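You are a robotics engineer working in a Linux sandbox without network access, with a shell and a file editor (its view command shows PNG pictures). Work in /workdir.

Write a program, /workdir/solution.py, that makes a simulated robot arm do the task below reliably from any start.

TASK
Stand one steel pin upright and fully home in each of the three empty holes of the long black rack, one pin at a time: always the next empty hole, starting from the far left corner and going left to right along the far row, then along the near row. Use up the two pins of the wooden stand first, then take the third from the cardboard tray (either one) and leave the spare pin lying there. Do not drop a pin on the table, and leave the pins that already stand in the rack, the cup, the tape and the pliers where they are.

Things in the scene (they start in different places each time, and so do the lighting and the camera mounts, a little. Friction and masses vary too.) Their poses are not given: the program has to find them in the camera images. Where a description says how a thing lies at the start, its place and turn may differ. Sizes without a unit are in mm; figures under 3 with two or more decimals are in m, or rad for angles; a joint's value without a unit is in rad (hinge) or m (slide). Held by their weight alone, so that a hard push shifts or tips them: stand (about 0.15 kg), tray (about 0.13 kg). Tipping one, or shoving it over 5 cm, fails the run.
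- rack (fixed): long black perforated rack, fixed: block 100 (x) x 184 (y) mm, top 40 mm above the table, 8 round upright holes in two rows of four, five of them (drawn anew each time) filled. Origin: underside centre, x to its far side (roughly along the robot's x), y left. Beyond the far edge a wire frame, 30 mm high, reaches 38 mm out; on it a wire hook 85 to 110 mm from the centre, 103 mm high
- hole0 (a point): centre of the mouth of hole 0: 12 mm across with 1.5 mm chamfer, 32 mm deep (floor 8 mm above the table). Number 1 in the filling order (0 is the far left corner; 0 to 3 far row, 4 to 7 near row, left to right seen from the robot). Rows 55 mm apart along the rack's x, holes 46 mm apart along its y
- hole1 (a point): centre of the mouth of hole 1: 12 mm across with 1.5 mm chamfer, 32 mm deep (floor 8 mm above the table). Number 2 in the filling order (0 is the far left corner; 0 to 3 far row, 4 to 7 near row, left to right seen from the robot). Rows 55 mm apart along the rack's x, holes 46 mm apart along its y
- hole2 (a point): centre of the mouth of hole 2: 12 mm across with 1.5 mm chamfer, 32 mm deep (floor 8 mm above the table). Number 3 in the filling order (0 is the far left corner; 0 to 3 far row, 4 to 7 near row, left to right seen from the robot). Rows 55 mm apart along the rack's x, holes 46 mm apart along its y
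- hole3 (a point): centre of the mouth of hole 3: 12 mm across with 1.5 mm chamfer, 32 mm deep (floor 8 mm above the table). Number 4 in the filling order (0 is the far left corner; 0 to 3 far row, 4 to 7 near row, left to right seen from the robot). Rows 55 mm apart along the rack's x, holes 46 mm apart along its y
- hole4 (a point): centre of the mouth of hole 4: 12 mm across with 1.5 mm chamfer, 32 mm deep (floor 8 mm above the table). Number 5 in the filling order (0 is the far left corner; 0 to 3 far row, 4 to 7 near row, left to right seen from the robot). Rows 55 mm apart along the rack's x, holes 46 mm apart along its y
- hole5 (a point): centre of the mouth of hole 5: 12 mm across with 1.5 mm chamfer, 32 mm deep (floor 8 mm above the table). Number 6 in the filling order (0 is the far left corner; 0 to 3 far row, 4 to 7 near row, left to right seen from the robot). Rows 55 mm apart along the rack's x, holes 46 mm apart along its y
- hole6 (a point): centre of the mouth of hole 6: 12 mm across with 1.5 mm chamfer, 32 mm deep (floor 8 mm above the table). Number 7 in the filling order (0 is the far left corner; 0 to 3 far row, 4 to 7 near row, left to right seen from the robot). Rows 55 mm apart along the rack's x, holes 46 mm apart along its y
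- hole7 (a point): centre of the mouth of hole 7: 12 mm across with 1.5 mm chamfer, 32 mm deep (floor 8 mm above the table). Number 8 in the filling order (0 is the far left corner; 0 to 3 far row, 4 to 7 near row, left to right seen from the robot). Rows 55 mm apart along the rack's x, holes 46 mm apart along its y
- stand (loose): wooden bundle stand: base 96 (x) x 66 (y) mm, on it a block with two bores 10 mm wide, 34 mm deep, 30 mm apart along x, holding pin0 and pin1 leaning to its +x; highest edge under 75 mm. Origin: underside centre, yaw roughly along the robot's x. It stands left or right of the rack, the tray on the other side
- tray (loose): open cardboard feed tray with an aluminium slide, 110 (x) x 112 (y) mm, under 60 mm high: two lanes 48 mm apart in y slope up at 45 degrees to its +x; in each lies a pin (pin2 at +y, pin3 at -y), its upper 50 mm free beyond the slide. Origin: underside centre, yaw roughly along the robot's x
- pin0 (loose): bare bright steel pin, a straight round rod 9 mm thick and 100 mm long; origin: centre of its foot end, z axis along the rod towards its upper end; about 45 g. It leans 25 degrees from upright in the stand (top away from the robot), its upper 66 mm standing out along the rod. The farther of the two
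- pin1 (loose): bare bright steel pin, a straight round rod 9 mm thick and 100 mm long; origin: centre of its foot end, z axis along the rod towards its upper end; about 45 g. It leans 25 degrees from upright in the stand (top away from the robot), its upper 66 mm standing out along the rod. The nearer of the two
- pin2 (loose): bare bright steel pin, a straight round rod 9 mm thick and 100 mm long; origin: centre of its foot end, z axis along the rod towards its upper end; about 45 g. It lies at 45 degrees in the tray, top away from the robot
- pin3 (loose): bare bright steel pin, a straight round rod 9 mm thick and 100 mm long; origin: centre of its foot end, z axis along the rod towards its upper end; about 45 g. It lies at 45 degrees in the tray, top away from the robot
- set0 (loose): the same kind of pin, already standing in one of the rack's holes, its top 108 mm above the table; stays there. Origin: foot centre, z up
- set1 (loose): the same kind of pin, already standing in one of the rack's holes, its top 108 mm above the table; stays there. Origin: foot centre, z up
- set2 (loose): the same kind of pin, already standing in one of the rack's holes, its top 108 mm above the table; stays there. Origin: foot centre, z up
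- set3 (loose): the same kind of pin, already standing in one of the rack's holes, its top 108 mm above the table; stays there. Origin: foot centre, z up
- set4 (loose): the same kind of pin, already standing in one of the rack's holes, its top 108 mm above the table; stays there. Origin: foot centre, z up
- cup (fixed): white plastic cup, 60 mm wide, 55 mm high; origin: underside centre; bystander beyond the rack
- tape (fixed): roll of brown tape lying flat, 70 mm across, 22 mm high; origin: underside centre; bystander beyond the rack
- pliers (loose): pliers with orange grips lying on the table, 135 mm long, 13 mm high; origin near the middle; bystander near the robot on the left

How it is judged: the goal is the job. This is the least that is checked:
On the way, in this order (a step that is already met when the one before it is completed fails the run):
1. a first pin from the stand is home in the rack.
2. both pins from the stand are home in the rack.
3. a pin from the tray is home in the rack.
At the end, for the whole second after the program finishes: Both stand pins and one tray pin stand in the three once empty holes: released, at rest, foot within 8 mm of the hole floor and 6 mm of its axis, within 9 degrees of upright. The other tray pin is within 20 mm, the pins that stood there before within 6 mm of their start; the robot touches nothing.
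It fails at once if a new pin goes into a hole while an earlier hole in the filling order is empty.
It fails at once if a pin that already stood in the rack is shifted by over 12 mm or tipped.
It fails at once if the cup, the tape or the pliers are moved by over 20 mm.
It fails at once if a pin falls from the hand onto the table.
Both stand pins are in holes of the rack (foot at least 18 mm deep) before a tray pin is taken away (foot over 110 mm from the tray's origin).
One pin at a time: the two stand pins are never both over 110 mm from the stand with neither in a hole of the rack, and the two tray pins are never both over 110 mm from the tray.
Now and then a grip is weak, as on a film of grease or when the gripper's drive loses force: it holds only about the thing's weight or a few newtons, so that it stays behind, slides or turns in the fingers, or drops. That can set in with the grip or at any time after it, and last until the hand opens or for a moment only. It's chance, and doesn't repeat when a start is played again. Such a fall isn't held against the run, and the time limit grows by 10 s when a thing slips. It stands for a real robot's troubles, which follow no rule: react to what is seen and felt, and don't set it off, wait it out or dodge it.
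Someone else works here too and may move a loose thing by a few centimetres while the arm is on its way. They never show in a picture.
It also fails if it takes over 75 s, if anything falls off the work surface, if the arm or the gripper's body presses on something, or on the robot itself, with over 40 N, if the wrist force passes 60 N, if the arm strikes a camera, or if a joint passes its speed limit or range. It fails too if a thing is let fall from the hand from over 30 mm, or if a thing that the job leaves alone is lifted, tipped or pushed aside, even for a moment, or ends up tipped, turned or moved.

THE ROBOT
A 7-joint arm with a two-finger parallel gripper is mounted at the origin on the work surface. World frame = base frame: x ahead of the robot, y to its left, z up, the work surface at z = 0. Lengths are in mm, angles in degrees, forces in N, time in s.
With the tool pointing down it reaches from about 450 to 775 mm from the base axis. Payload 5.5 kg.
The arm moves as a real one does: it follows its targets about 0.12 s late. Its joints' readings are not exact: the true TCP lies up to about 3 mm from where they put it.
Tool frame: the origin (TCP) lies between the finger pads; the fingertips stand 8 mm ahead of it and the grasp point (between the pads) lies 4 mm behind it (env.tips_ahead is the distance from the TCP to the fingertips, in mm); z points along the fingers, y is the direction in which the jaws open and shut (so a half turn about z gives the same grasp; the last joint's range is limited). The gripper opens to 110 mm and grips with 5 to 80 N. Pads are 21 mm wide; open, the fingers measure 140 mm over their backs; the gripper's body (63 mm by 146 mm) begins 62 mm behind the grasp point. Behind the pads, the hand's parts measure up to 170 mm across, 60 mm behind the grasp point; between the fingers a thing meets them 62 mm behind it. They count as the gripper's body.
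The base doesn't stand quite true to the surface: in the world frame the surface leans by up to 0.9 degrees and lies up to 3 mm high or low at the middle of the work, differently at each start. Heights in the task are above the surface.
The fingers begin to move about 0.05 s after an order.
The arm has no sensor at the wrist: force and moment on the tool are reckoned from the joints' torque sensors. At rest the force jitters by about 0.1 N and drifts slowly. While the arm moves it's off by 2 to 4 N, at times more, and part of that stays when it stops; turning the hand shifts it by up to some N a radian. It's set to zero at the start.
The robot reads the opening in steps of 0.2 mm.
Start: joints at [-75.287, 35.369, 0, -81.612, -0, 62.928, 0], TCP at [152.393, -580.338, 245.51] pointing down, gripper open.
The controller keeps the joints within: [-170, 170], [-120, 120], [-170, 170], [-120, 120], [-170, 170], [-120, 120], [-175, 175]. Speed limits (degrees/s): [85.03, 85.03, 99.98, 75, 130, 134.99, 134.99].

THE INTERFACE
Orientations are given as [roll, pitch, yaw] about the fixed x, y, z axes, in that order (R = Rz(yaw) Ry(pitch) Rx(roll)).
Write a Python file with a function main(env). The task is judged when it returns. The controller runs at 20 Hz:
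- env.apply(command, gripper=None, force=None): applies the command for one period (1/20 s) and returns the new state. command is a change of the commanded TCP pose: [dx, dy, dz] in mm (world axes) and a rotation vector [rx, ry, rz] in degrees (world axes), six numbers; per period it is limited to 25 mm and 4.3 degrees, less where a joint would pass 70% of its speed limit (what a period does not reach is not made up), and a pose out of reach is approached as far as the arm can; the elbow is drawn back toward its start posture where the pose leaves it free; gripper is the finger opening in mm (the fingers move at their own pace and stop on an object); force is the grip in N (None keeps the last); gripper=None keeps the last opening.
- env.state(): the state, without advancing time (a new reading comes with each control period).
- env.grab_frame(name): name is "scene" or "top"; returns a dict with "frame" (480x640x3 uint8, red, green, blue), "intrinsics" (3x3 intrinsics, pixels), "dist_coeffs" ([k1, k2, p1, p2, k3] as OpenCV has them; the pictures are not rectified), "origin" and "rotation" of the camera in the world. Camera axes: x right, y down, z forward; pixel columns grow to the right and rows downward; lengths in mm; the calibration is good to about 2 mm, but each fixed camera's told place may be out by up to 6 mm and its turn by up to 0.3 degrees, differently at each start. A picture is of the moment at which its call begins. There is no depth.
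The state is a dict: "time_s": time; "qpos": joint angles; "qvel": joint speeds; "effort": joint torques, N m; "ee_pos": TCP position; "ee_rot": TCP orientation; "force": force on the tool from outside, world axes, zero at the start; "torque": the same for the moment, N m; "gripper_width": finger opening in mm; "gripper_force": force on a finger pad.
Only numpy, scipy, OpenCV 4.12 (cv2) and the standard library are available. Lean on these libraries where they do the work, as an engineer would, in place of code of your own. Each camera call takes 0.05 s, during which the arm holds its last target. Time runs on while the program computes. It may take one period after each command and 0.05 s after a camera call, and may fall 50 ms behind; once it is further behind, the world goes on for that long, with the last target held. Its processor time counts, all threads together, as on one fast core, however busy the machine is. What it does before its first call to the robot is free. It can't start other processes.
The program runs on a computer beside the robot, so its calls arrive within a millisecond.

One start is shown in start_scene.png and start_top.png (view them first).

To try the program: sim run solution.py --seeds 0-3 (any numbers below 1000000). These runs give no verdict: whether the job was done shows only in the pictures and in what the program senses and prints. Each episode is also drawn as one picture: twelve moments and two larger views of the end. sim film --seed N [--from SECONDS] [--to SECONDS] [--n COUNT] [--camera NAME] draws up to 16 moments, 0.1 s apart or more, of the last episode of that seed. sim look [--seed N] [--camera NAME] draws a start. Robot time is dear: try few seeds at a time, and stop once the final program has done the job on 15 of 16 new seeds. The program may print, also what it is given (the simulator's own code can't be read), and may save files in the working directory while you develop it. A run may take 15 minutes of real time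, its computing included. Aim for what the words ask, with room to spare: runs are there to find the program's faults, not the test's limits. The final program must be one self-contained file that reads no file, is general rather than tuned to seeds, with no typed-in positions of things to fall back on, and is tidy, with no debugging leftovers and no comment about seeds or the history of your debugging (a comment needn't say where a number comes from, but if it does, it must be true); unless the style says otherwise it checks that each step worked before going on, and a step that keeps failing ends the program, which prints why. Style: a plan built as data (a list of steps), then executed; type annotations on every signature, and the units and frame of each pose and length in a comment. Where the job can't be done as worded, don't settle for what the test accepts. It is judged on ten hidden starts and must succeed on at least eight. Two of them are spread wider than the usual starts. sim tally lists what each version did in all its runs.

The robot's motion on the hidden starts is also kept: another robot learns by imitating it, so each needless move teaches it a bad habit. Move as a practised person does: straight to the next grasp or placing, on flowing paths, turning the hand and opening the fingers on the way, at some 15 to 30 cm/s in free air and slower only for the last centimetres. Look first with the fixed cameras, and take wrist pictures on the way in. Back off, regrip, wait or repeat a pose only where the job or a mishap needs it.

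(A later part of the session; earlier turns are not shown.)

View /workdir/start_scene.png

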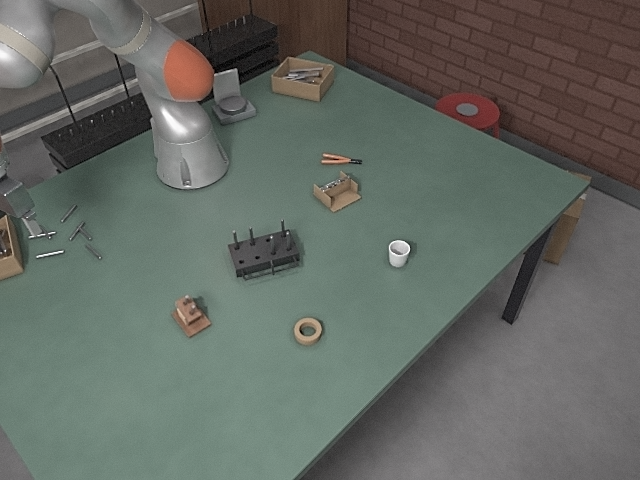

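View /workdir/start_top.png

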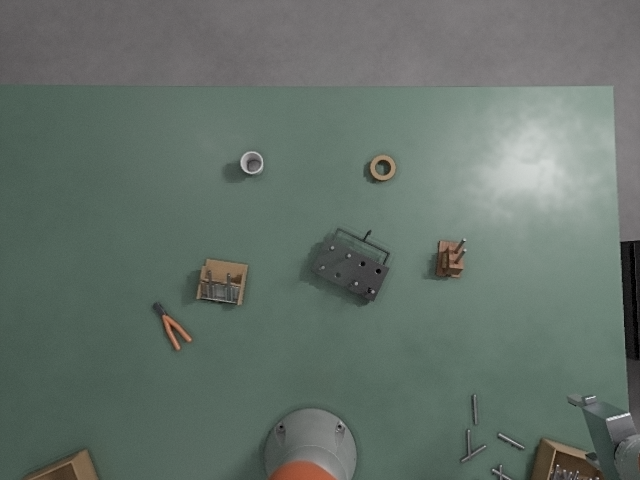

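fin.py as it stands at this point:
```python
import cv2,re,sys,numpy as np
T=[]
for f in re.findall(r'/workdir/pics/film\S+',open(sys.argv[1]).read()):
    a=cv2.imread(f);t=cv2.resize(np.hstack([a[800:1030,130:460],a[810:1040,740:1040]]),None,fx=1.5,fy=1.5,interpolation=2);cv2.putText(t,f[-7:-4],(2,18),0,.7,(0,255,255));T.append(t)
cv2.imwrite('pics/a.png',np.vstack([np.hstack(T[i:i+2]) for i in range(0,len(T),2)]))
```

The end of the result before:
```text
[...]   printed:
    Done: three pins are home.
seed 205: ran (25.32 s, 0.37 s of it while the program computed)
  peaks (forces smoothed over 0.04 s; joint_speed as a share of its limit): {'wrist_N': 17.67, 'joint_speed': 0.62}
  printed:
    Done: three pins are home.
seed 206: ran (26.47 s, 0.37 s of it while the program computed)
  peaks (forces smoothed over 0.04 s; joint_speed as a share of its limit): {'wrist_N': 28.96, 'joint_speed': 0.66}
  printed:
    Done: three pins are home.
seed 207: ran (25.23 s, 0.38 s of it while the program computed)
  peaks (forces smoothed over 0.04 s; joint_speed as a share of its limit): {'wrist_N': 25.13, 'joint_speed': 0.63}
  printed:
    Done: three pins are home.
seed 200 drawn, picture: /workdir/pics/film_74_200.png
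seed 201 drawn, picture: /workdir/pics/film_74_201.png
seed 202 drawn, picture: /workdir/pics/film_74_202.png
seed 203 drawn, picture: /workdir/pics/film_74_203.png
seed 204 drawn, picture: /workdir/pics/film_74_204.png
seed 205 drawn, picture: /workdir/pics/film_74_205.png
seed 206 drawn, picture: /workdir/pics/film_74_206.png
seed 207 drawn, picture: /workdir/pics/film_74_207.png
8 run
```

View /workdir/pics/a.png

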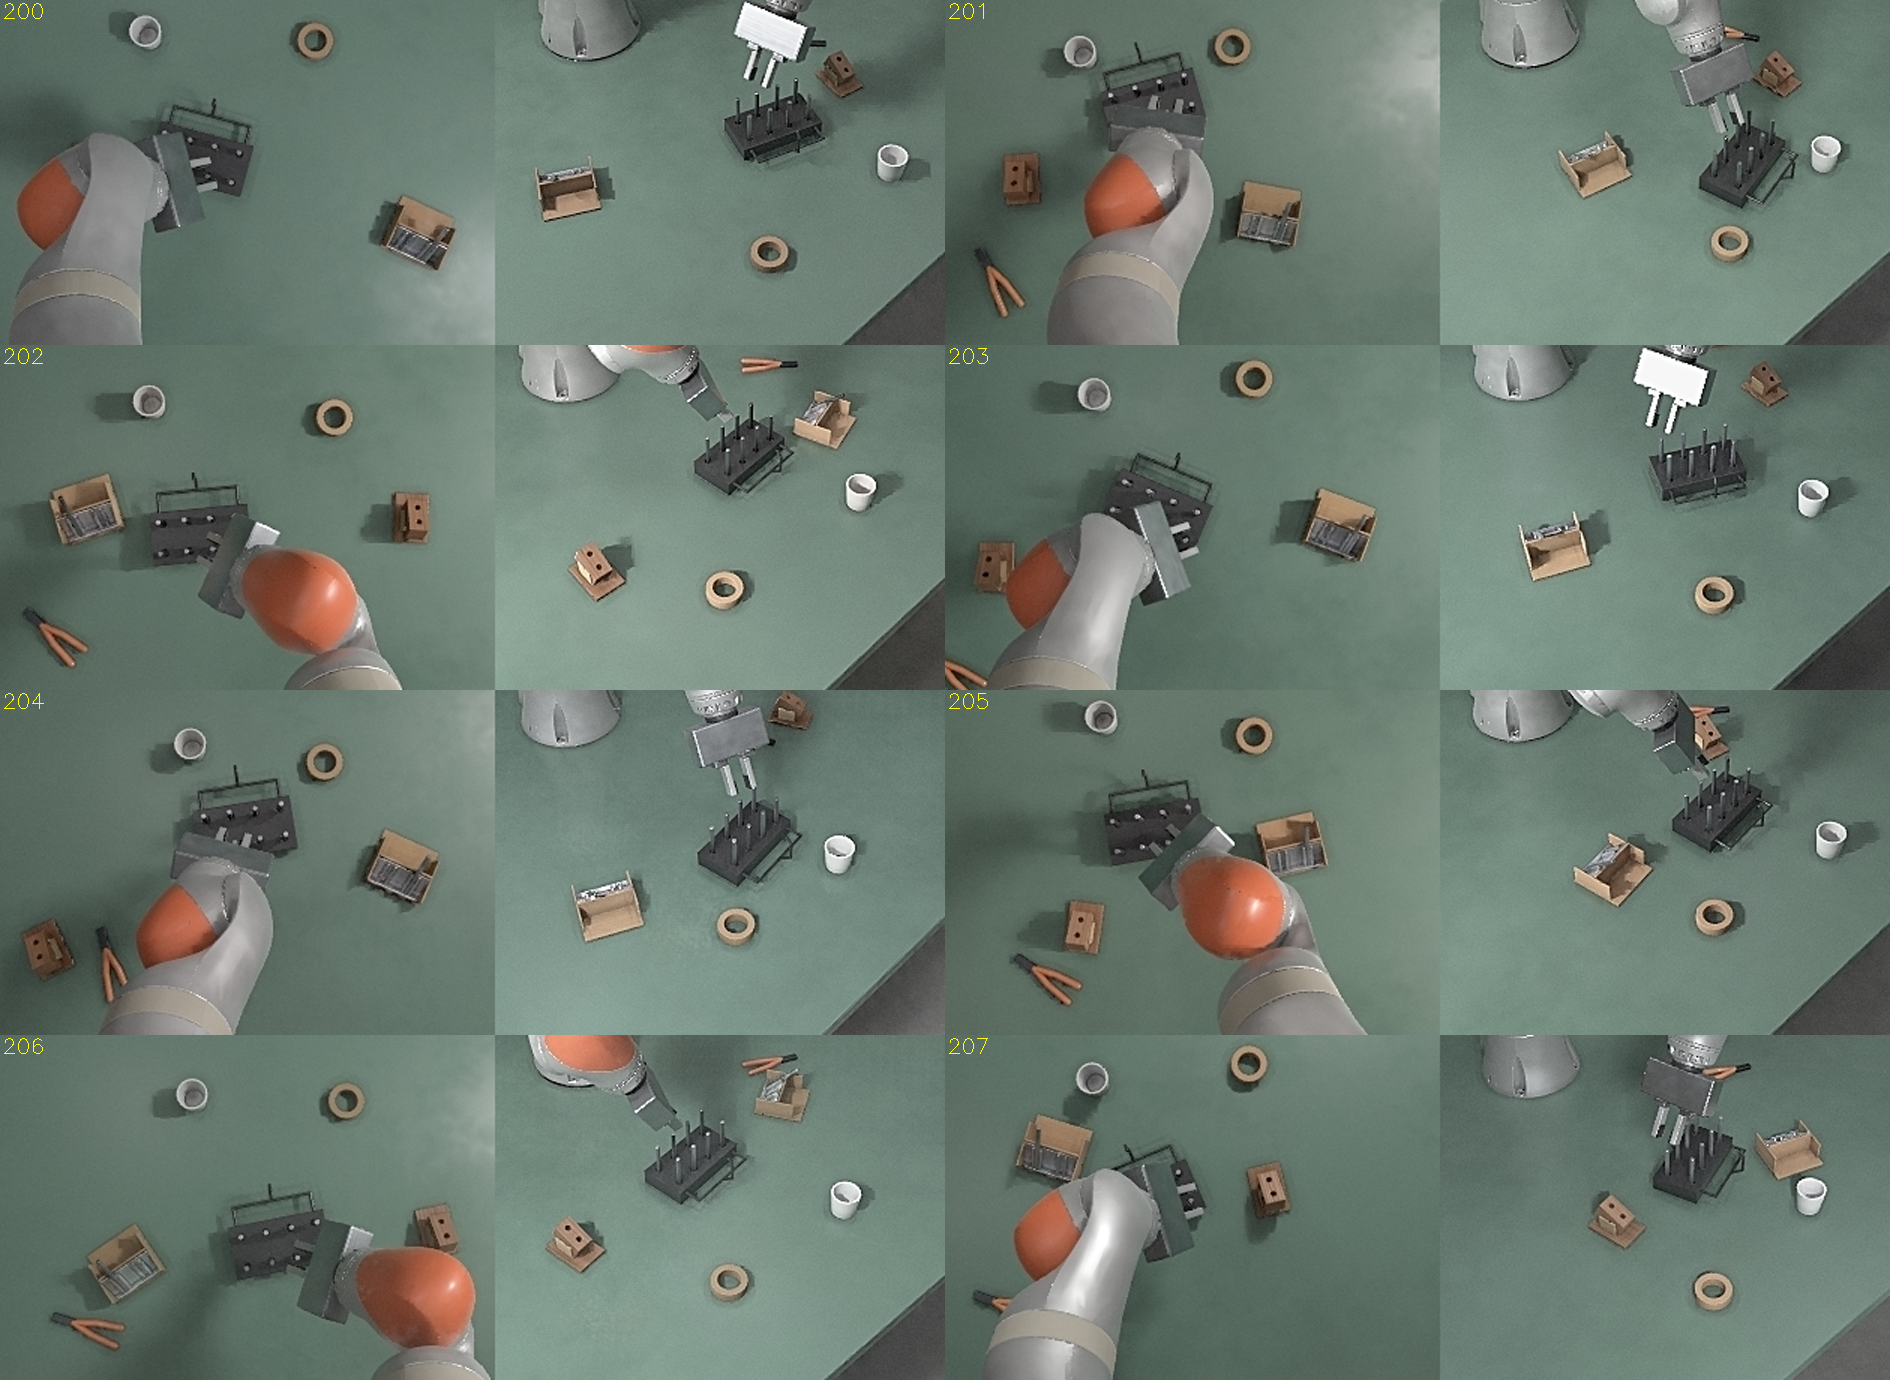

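```bash
cd /workdir; sim run solution.py --seeds 208-215 | tee data/f3.txt | grep -v drawn; python3 fin.py data/f3.txt; sim tally | tail -20
```

View /workdir/pics/a.png

```text
seed 208: ran (26.12 s, 0.17 s of it while the program computed)
  peaks (forces smoothed over 0.04 s; joint_speed as a share of its limit): {'wrist_N': 22.66, 'joint_speed': 0.68}
  printed:
    Done: three pins are home.
seed 209: ran (24.87 s, 0.37 s of it while the program computed)
  peaks (forces smoothed over 0.04 s; joint_speed as a share of its limit): {'wrist_N': 26.58, 'joint_speed': 0.68}
  printed:
    Done: three pins are home.
seed 210: ran (24.81 s, 0.36 s of it while the program computed)
  peaks (forces smoothed over 0.04 s; joint_speed as a share of its limit): {'wrist_N': 20.65, 'joint_speed': 0.69}
  printed:
    Done: three pins are home.
seed 211: ran (28.25 s, 0.35 s of it while the program computed)
  peaks (forces smoothed over 0.04 s; joint_speed as a share of its limit): {'wrist_N': 18.45, 'joint_speed': 0.64}
  printed:
    Done: three pins are home.
seed 212: ran (28.01 s, 0.36 s of it while the program computed)
  peaks (forces smoothed over 0.04 s; joint_speed as a share of its limit): {'wrist_N': 19.48, 'joint_speed': 0.69}
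  printed:
    carry (pin0, hole 5): the pin stayed behind
    Done: three pins are home.
seed 213: ran (26.99 s, 0.24 s of it while the program computed)
  peaks (forces smoothed over 0.04 s; joint_speed as a share of its limit): {'wrist_N': 18.67, 'joint_speed': 0.66}
  printed:
    Done: three pins are home.
seed 214: ran (32.95 s, 0.35 s of it while the program computed)
  peaks (forces smoothed over 0.04 s; joint_speed as a share of its limit): {'wrist_N': 25.63, 'joint_speed': 0.65}
  printed:
    Done: three pins are home.
seed 215: ran (27.58 s, 0.38 s of it while the program computed)
  peaks (forces smoothed over 0.04 s; joint_speed as a share of its limit): {'wrist_N': 26.31, 'joint_speed': 0.68}
  printed:
    Done: three pins are home.
8 run
versions 1-3: 29 runs
version 4, dev.py: 3 runs, on seeds 0-2; peak wrist force 28 N, highest fall 0 mm, largest shift of a thing to be left alone 4 mm
version 5, dev.py: 4 runs, on seeds 1-4; peak wrist force 29 N, highest fall 0 mm, largest shift of a thing to be left alone 2 mm
version 6, dev.py: 4 runs, on seeds 5-8; peak wrist force 23 N, highest fall 0 mm, largest shift of a thing to be left alone 2 mm
version 7, dev.py: 2 runs, on seeds 9-10; peak wrist force 38 N, highest fall 0 mm, largest shift of a thing to be left alone 3 mm
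version 8, dev.py: 2 runs, on seeds 11-12; peak wrist force 43 N, highest fall 89 mm, largest shift of a thing to be left alone 2 mm
version 9, dev.py: 1 runs, on seeds 10; peak wrist force 23 N, highest fall 2 mm, largest shift of a thing to be left alone 1 mm
version 10, dev.py: 6 runs, on seeds 13-18; peak wrist force 29 N, highest fall 0 mm, largest shift of a thing to be left alone 3 mm
version 11, dev.py: 3 runs, on seeds 19-21; peak wrist force 52 N, highest fall 121 mm, largest shift of a thing to be left alone 7 mm
version 12, dev.py: 3 runs, on seeds 19-21; peak wrist force 27 N, highest fall 118 mm, largest shift of a thing to be left alone 3 mm
version 13, solution.py: 8 runs, on seeds 100-107; peak wrist force 28 N, highest fall 0 mm, largest shift of a thing to be left alone 3 mm
version 14, dev.py: 1 runs, on seeds 100; peak wrist force 21 N, highest fall 0 mm, largest shift of a thing to be left alone 0 mm
version 15, solution.py as it stands: 16 runs, on seeds 200-215; peak wrist force 29 N, highest fall 0 mm, largest shift of a thing to be left alone 6 mm
```

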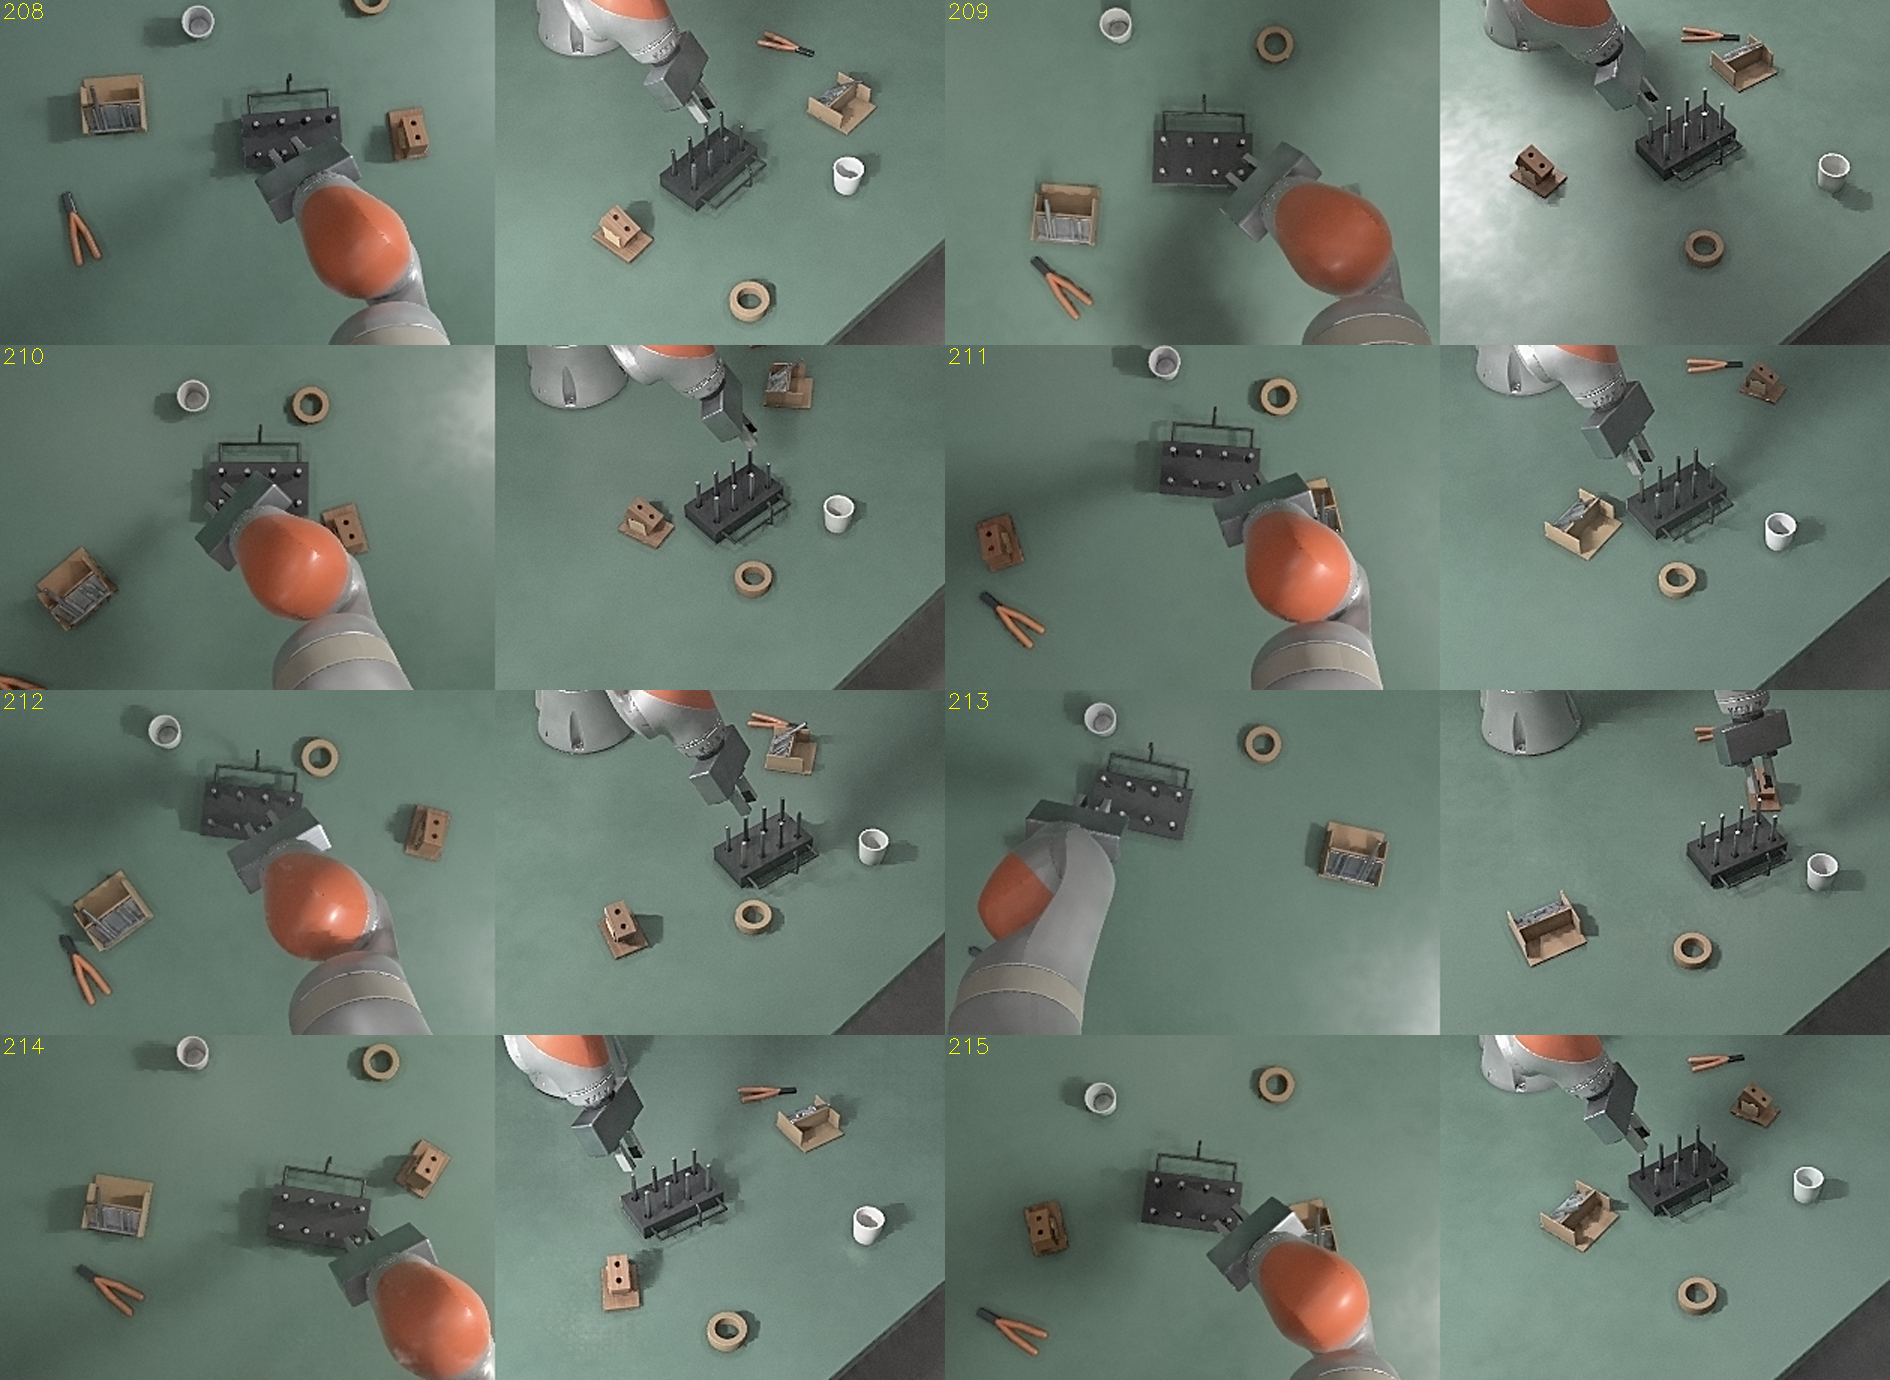

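```bash
cd /workdir; for s in $(seq 200 215); do sim film --seed $s --from 0 --to 80 --n 2 --camera scene; done > data/parts.txt; python3 - <<'E'
import cv2,re,numpy as np
T=[]
for f in re.findall(r'/workdir/\S+png',open('data/parts.txt').read()):
    a=cv2.imread(f).astype('f4');h=a.shape[0];w=h*4//3;A,B=a[:,:w],a[:,w:2*w];B=B*np.median((A+1)/(B+1))
    t=cv2.resize(np.clip(128+2*(B-A),0,255).astype('u1')[h//4:h*4//5,w//4:w*4//5],(470,350),interpolation=2);cv2.putText(t,f[-7:-4],(2,345),0,.7,(0,255,255));T.append(t)
print(a.shape);cv2.imwrite('pics/a.png',np.vstack([np.hstack(T[i:i+4]) for i in range(0,16,4)]))
E
python3 - <<'E'
import ast
s=open('/workdir/solution.py').read();t=ast.parse(s)
print([f.name for f in ast.walk(t) if isinstance(f,ast.FunctionDef) and (f.returns is None or any(a.annotation is None and a.arg!='self' for a in f.args.args))])
print([w for w in('seed','open(','pickle','debug') if w in s],[f.name for f in ast.walk(t) if isinstance(f,ast.FunctionDef) and s.count(f.name)<2])
E
```

View /workdir/pics/a.png

```text
(450, 1200, 3)
[]
[] ['main', '__matmul__']
```

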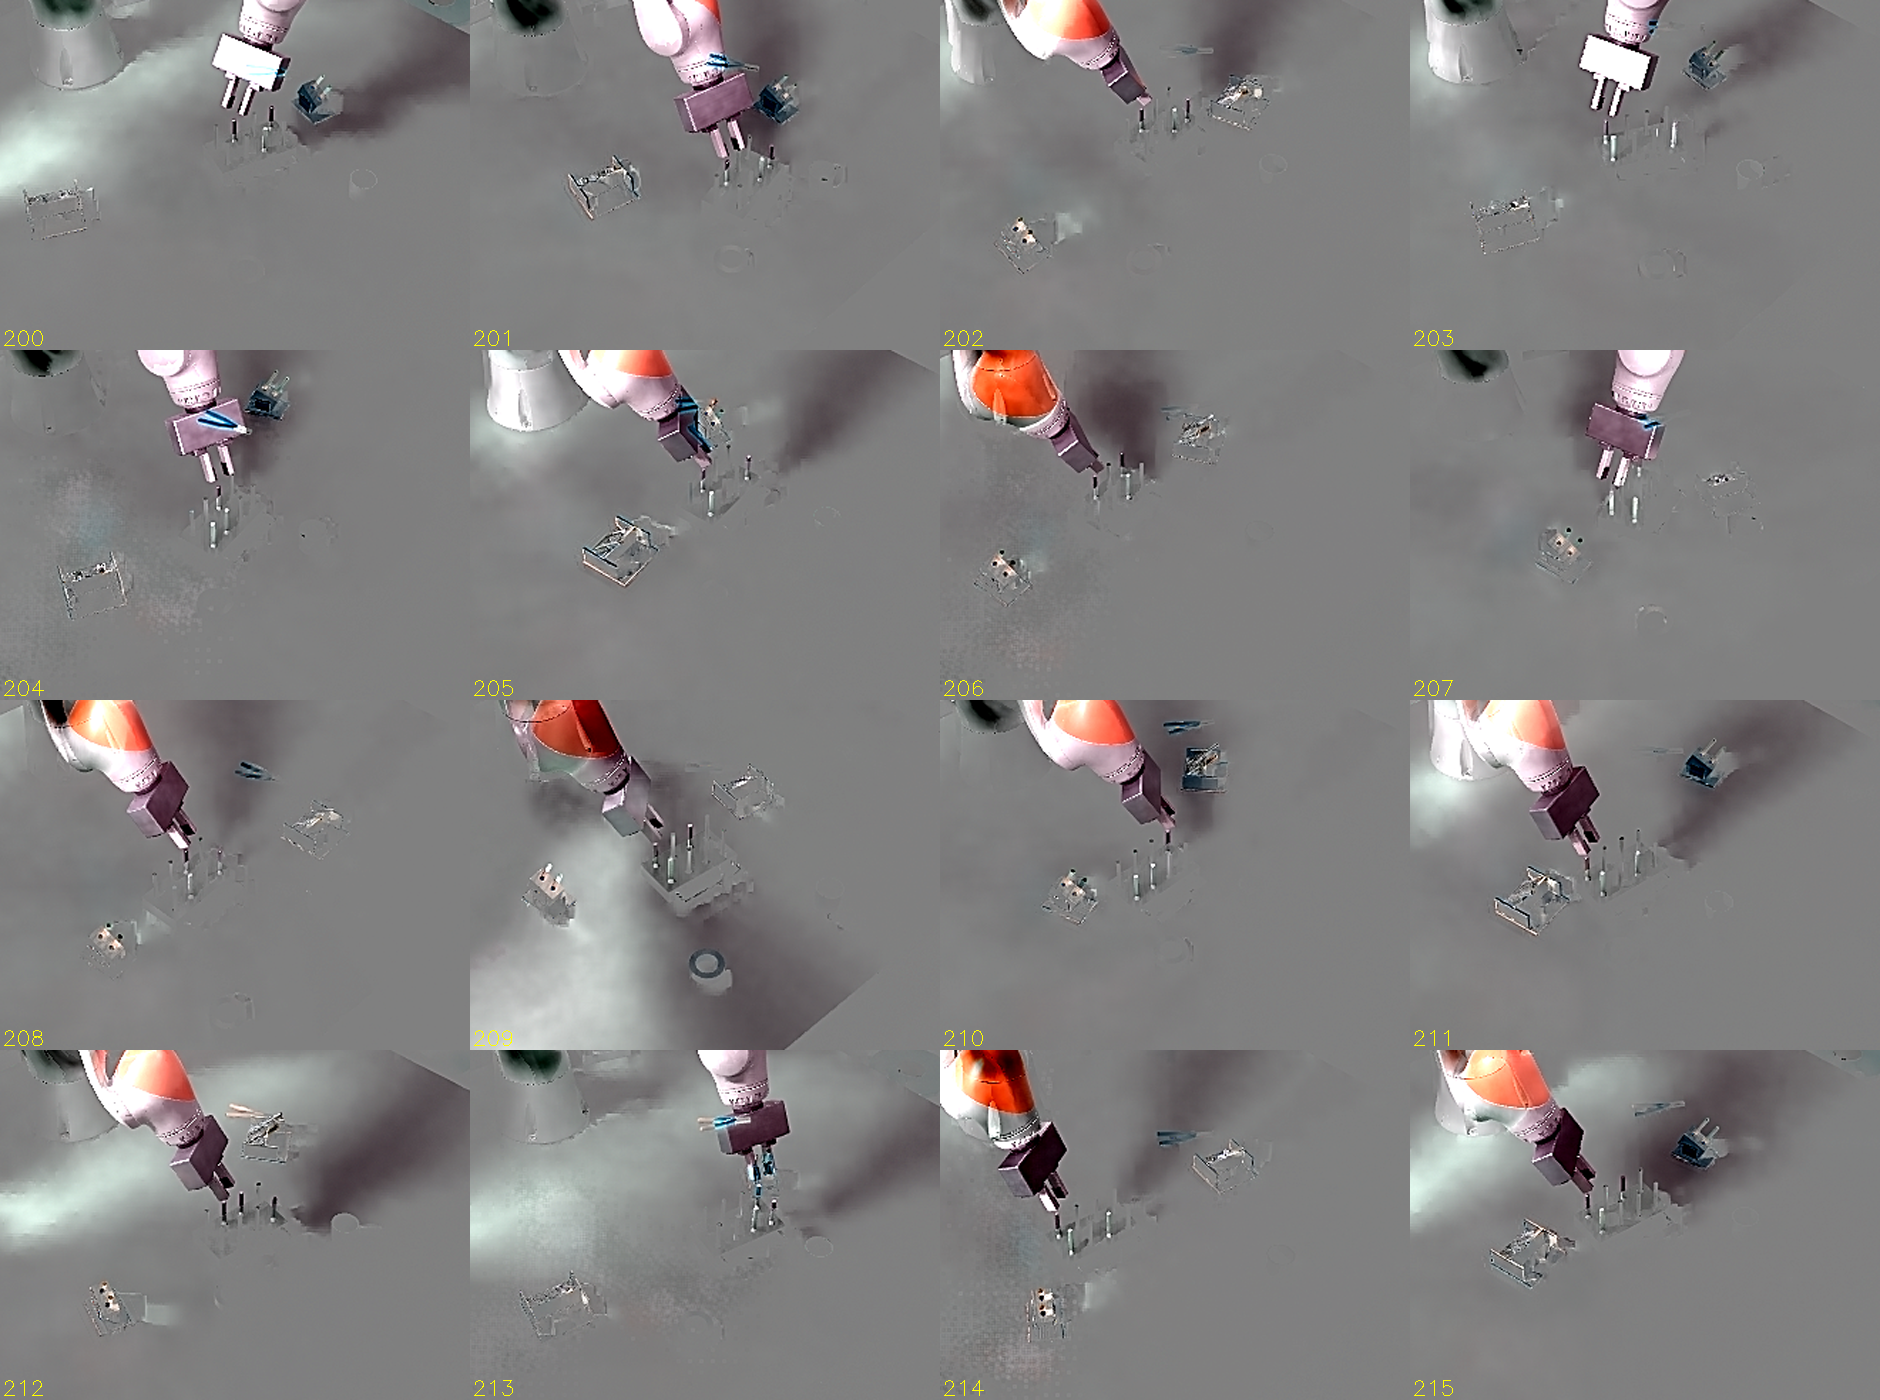

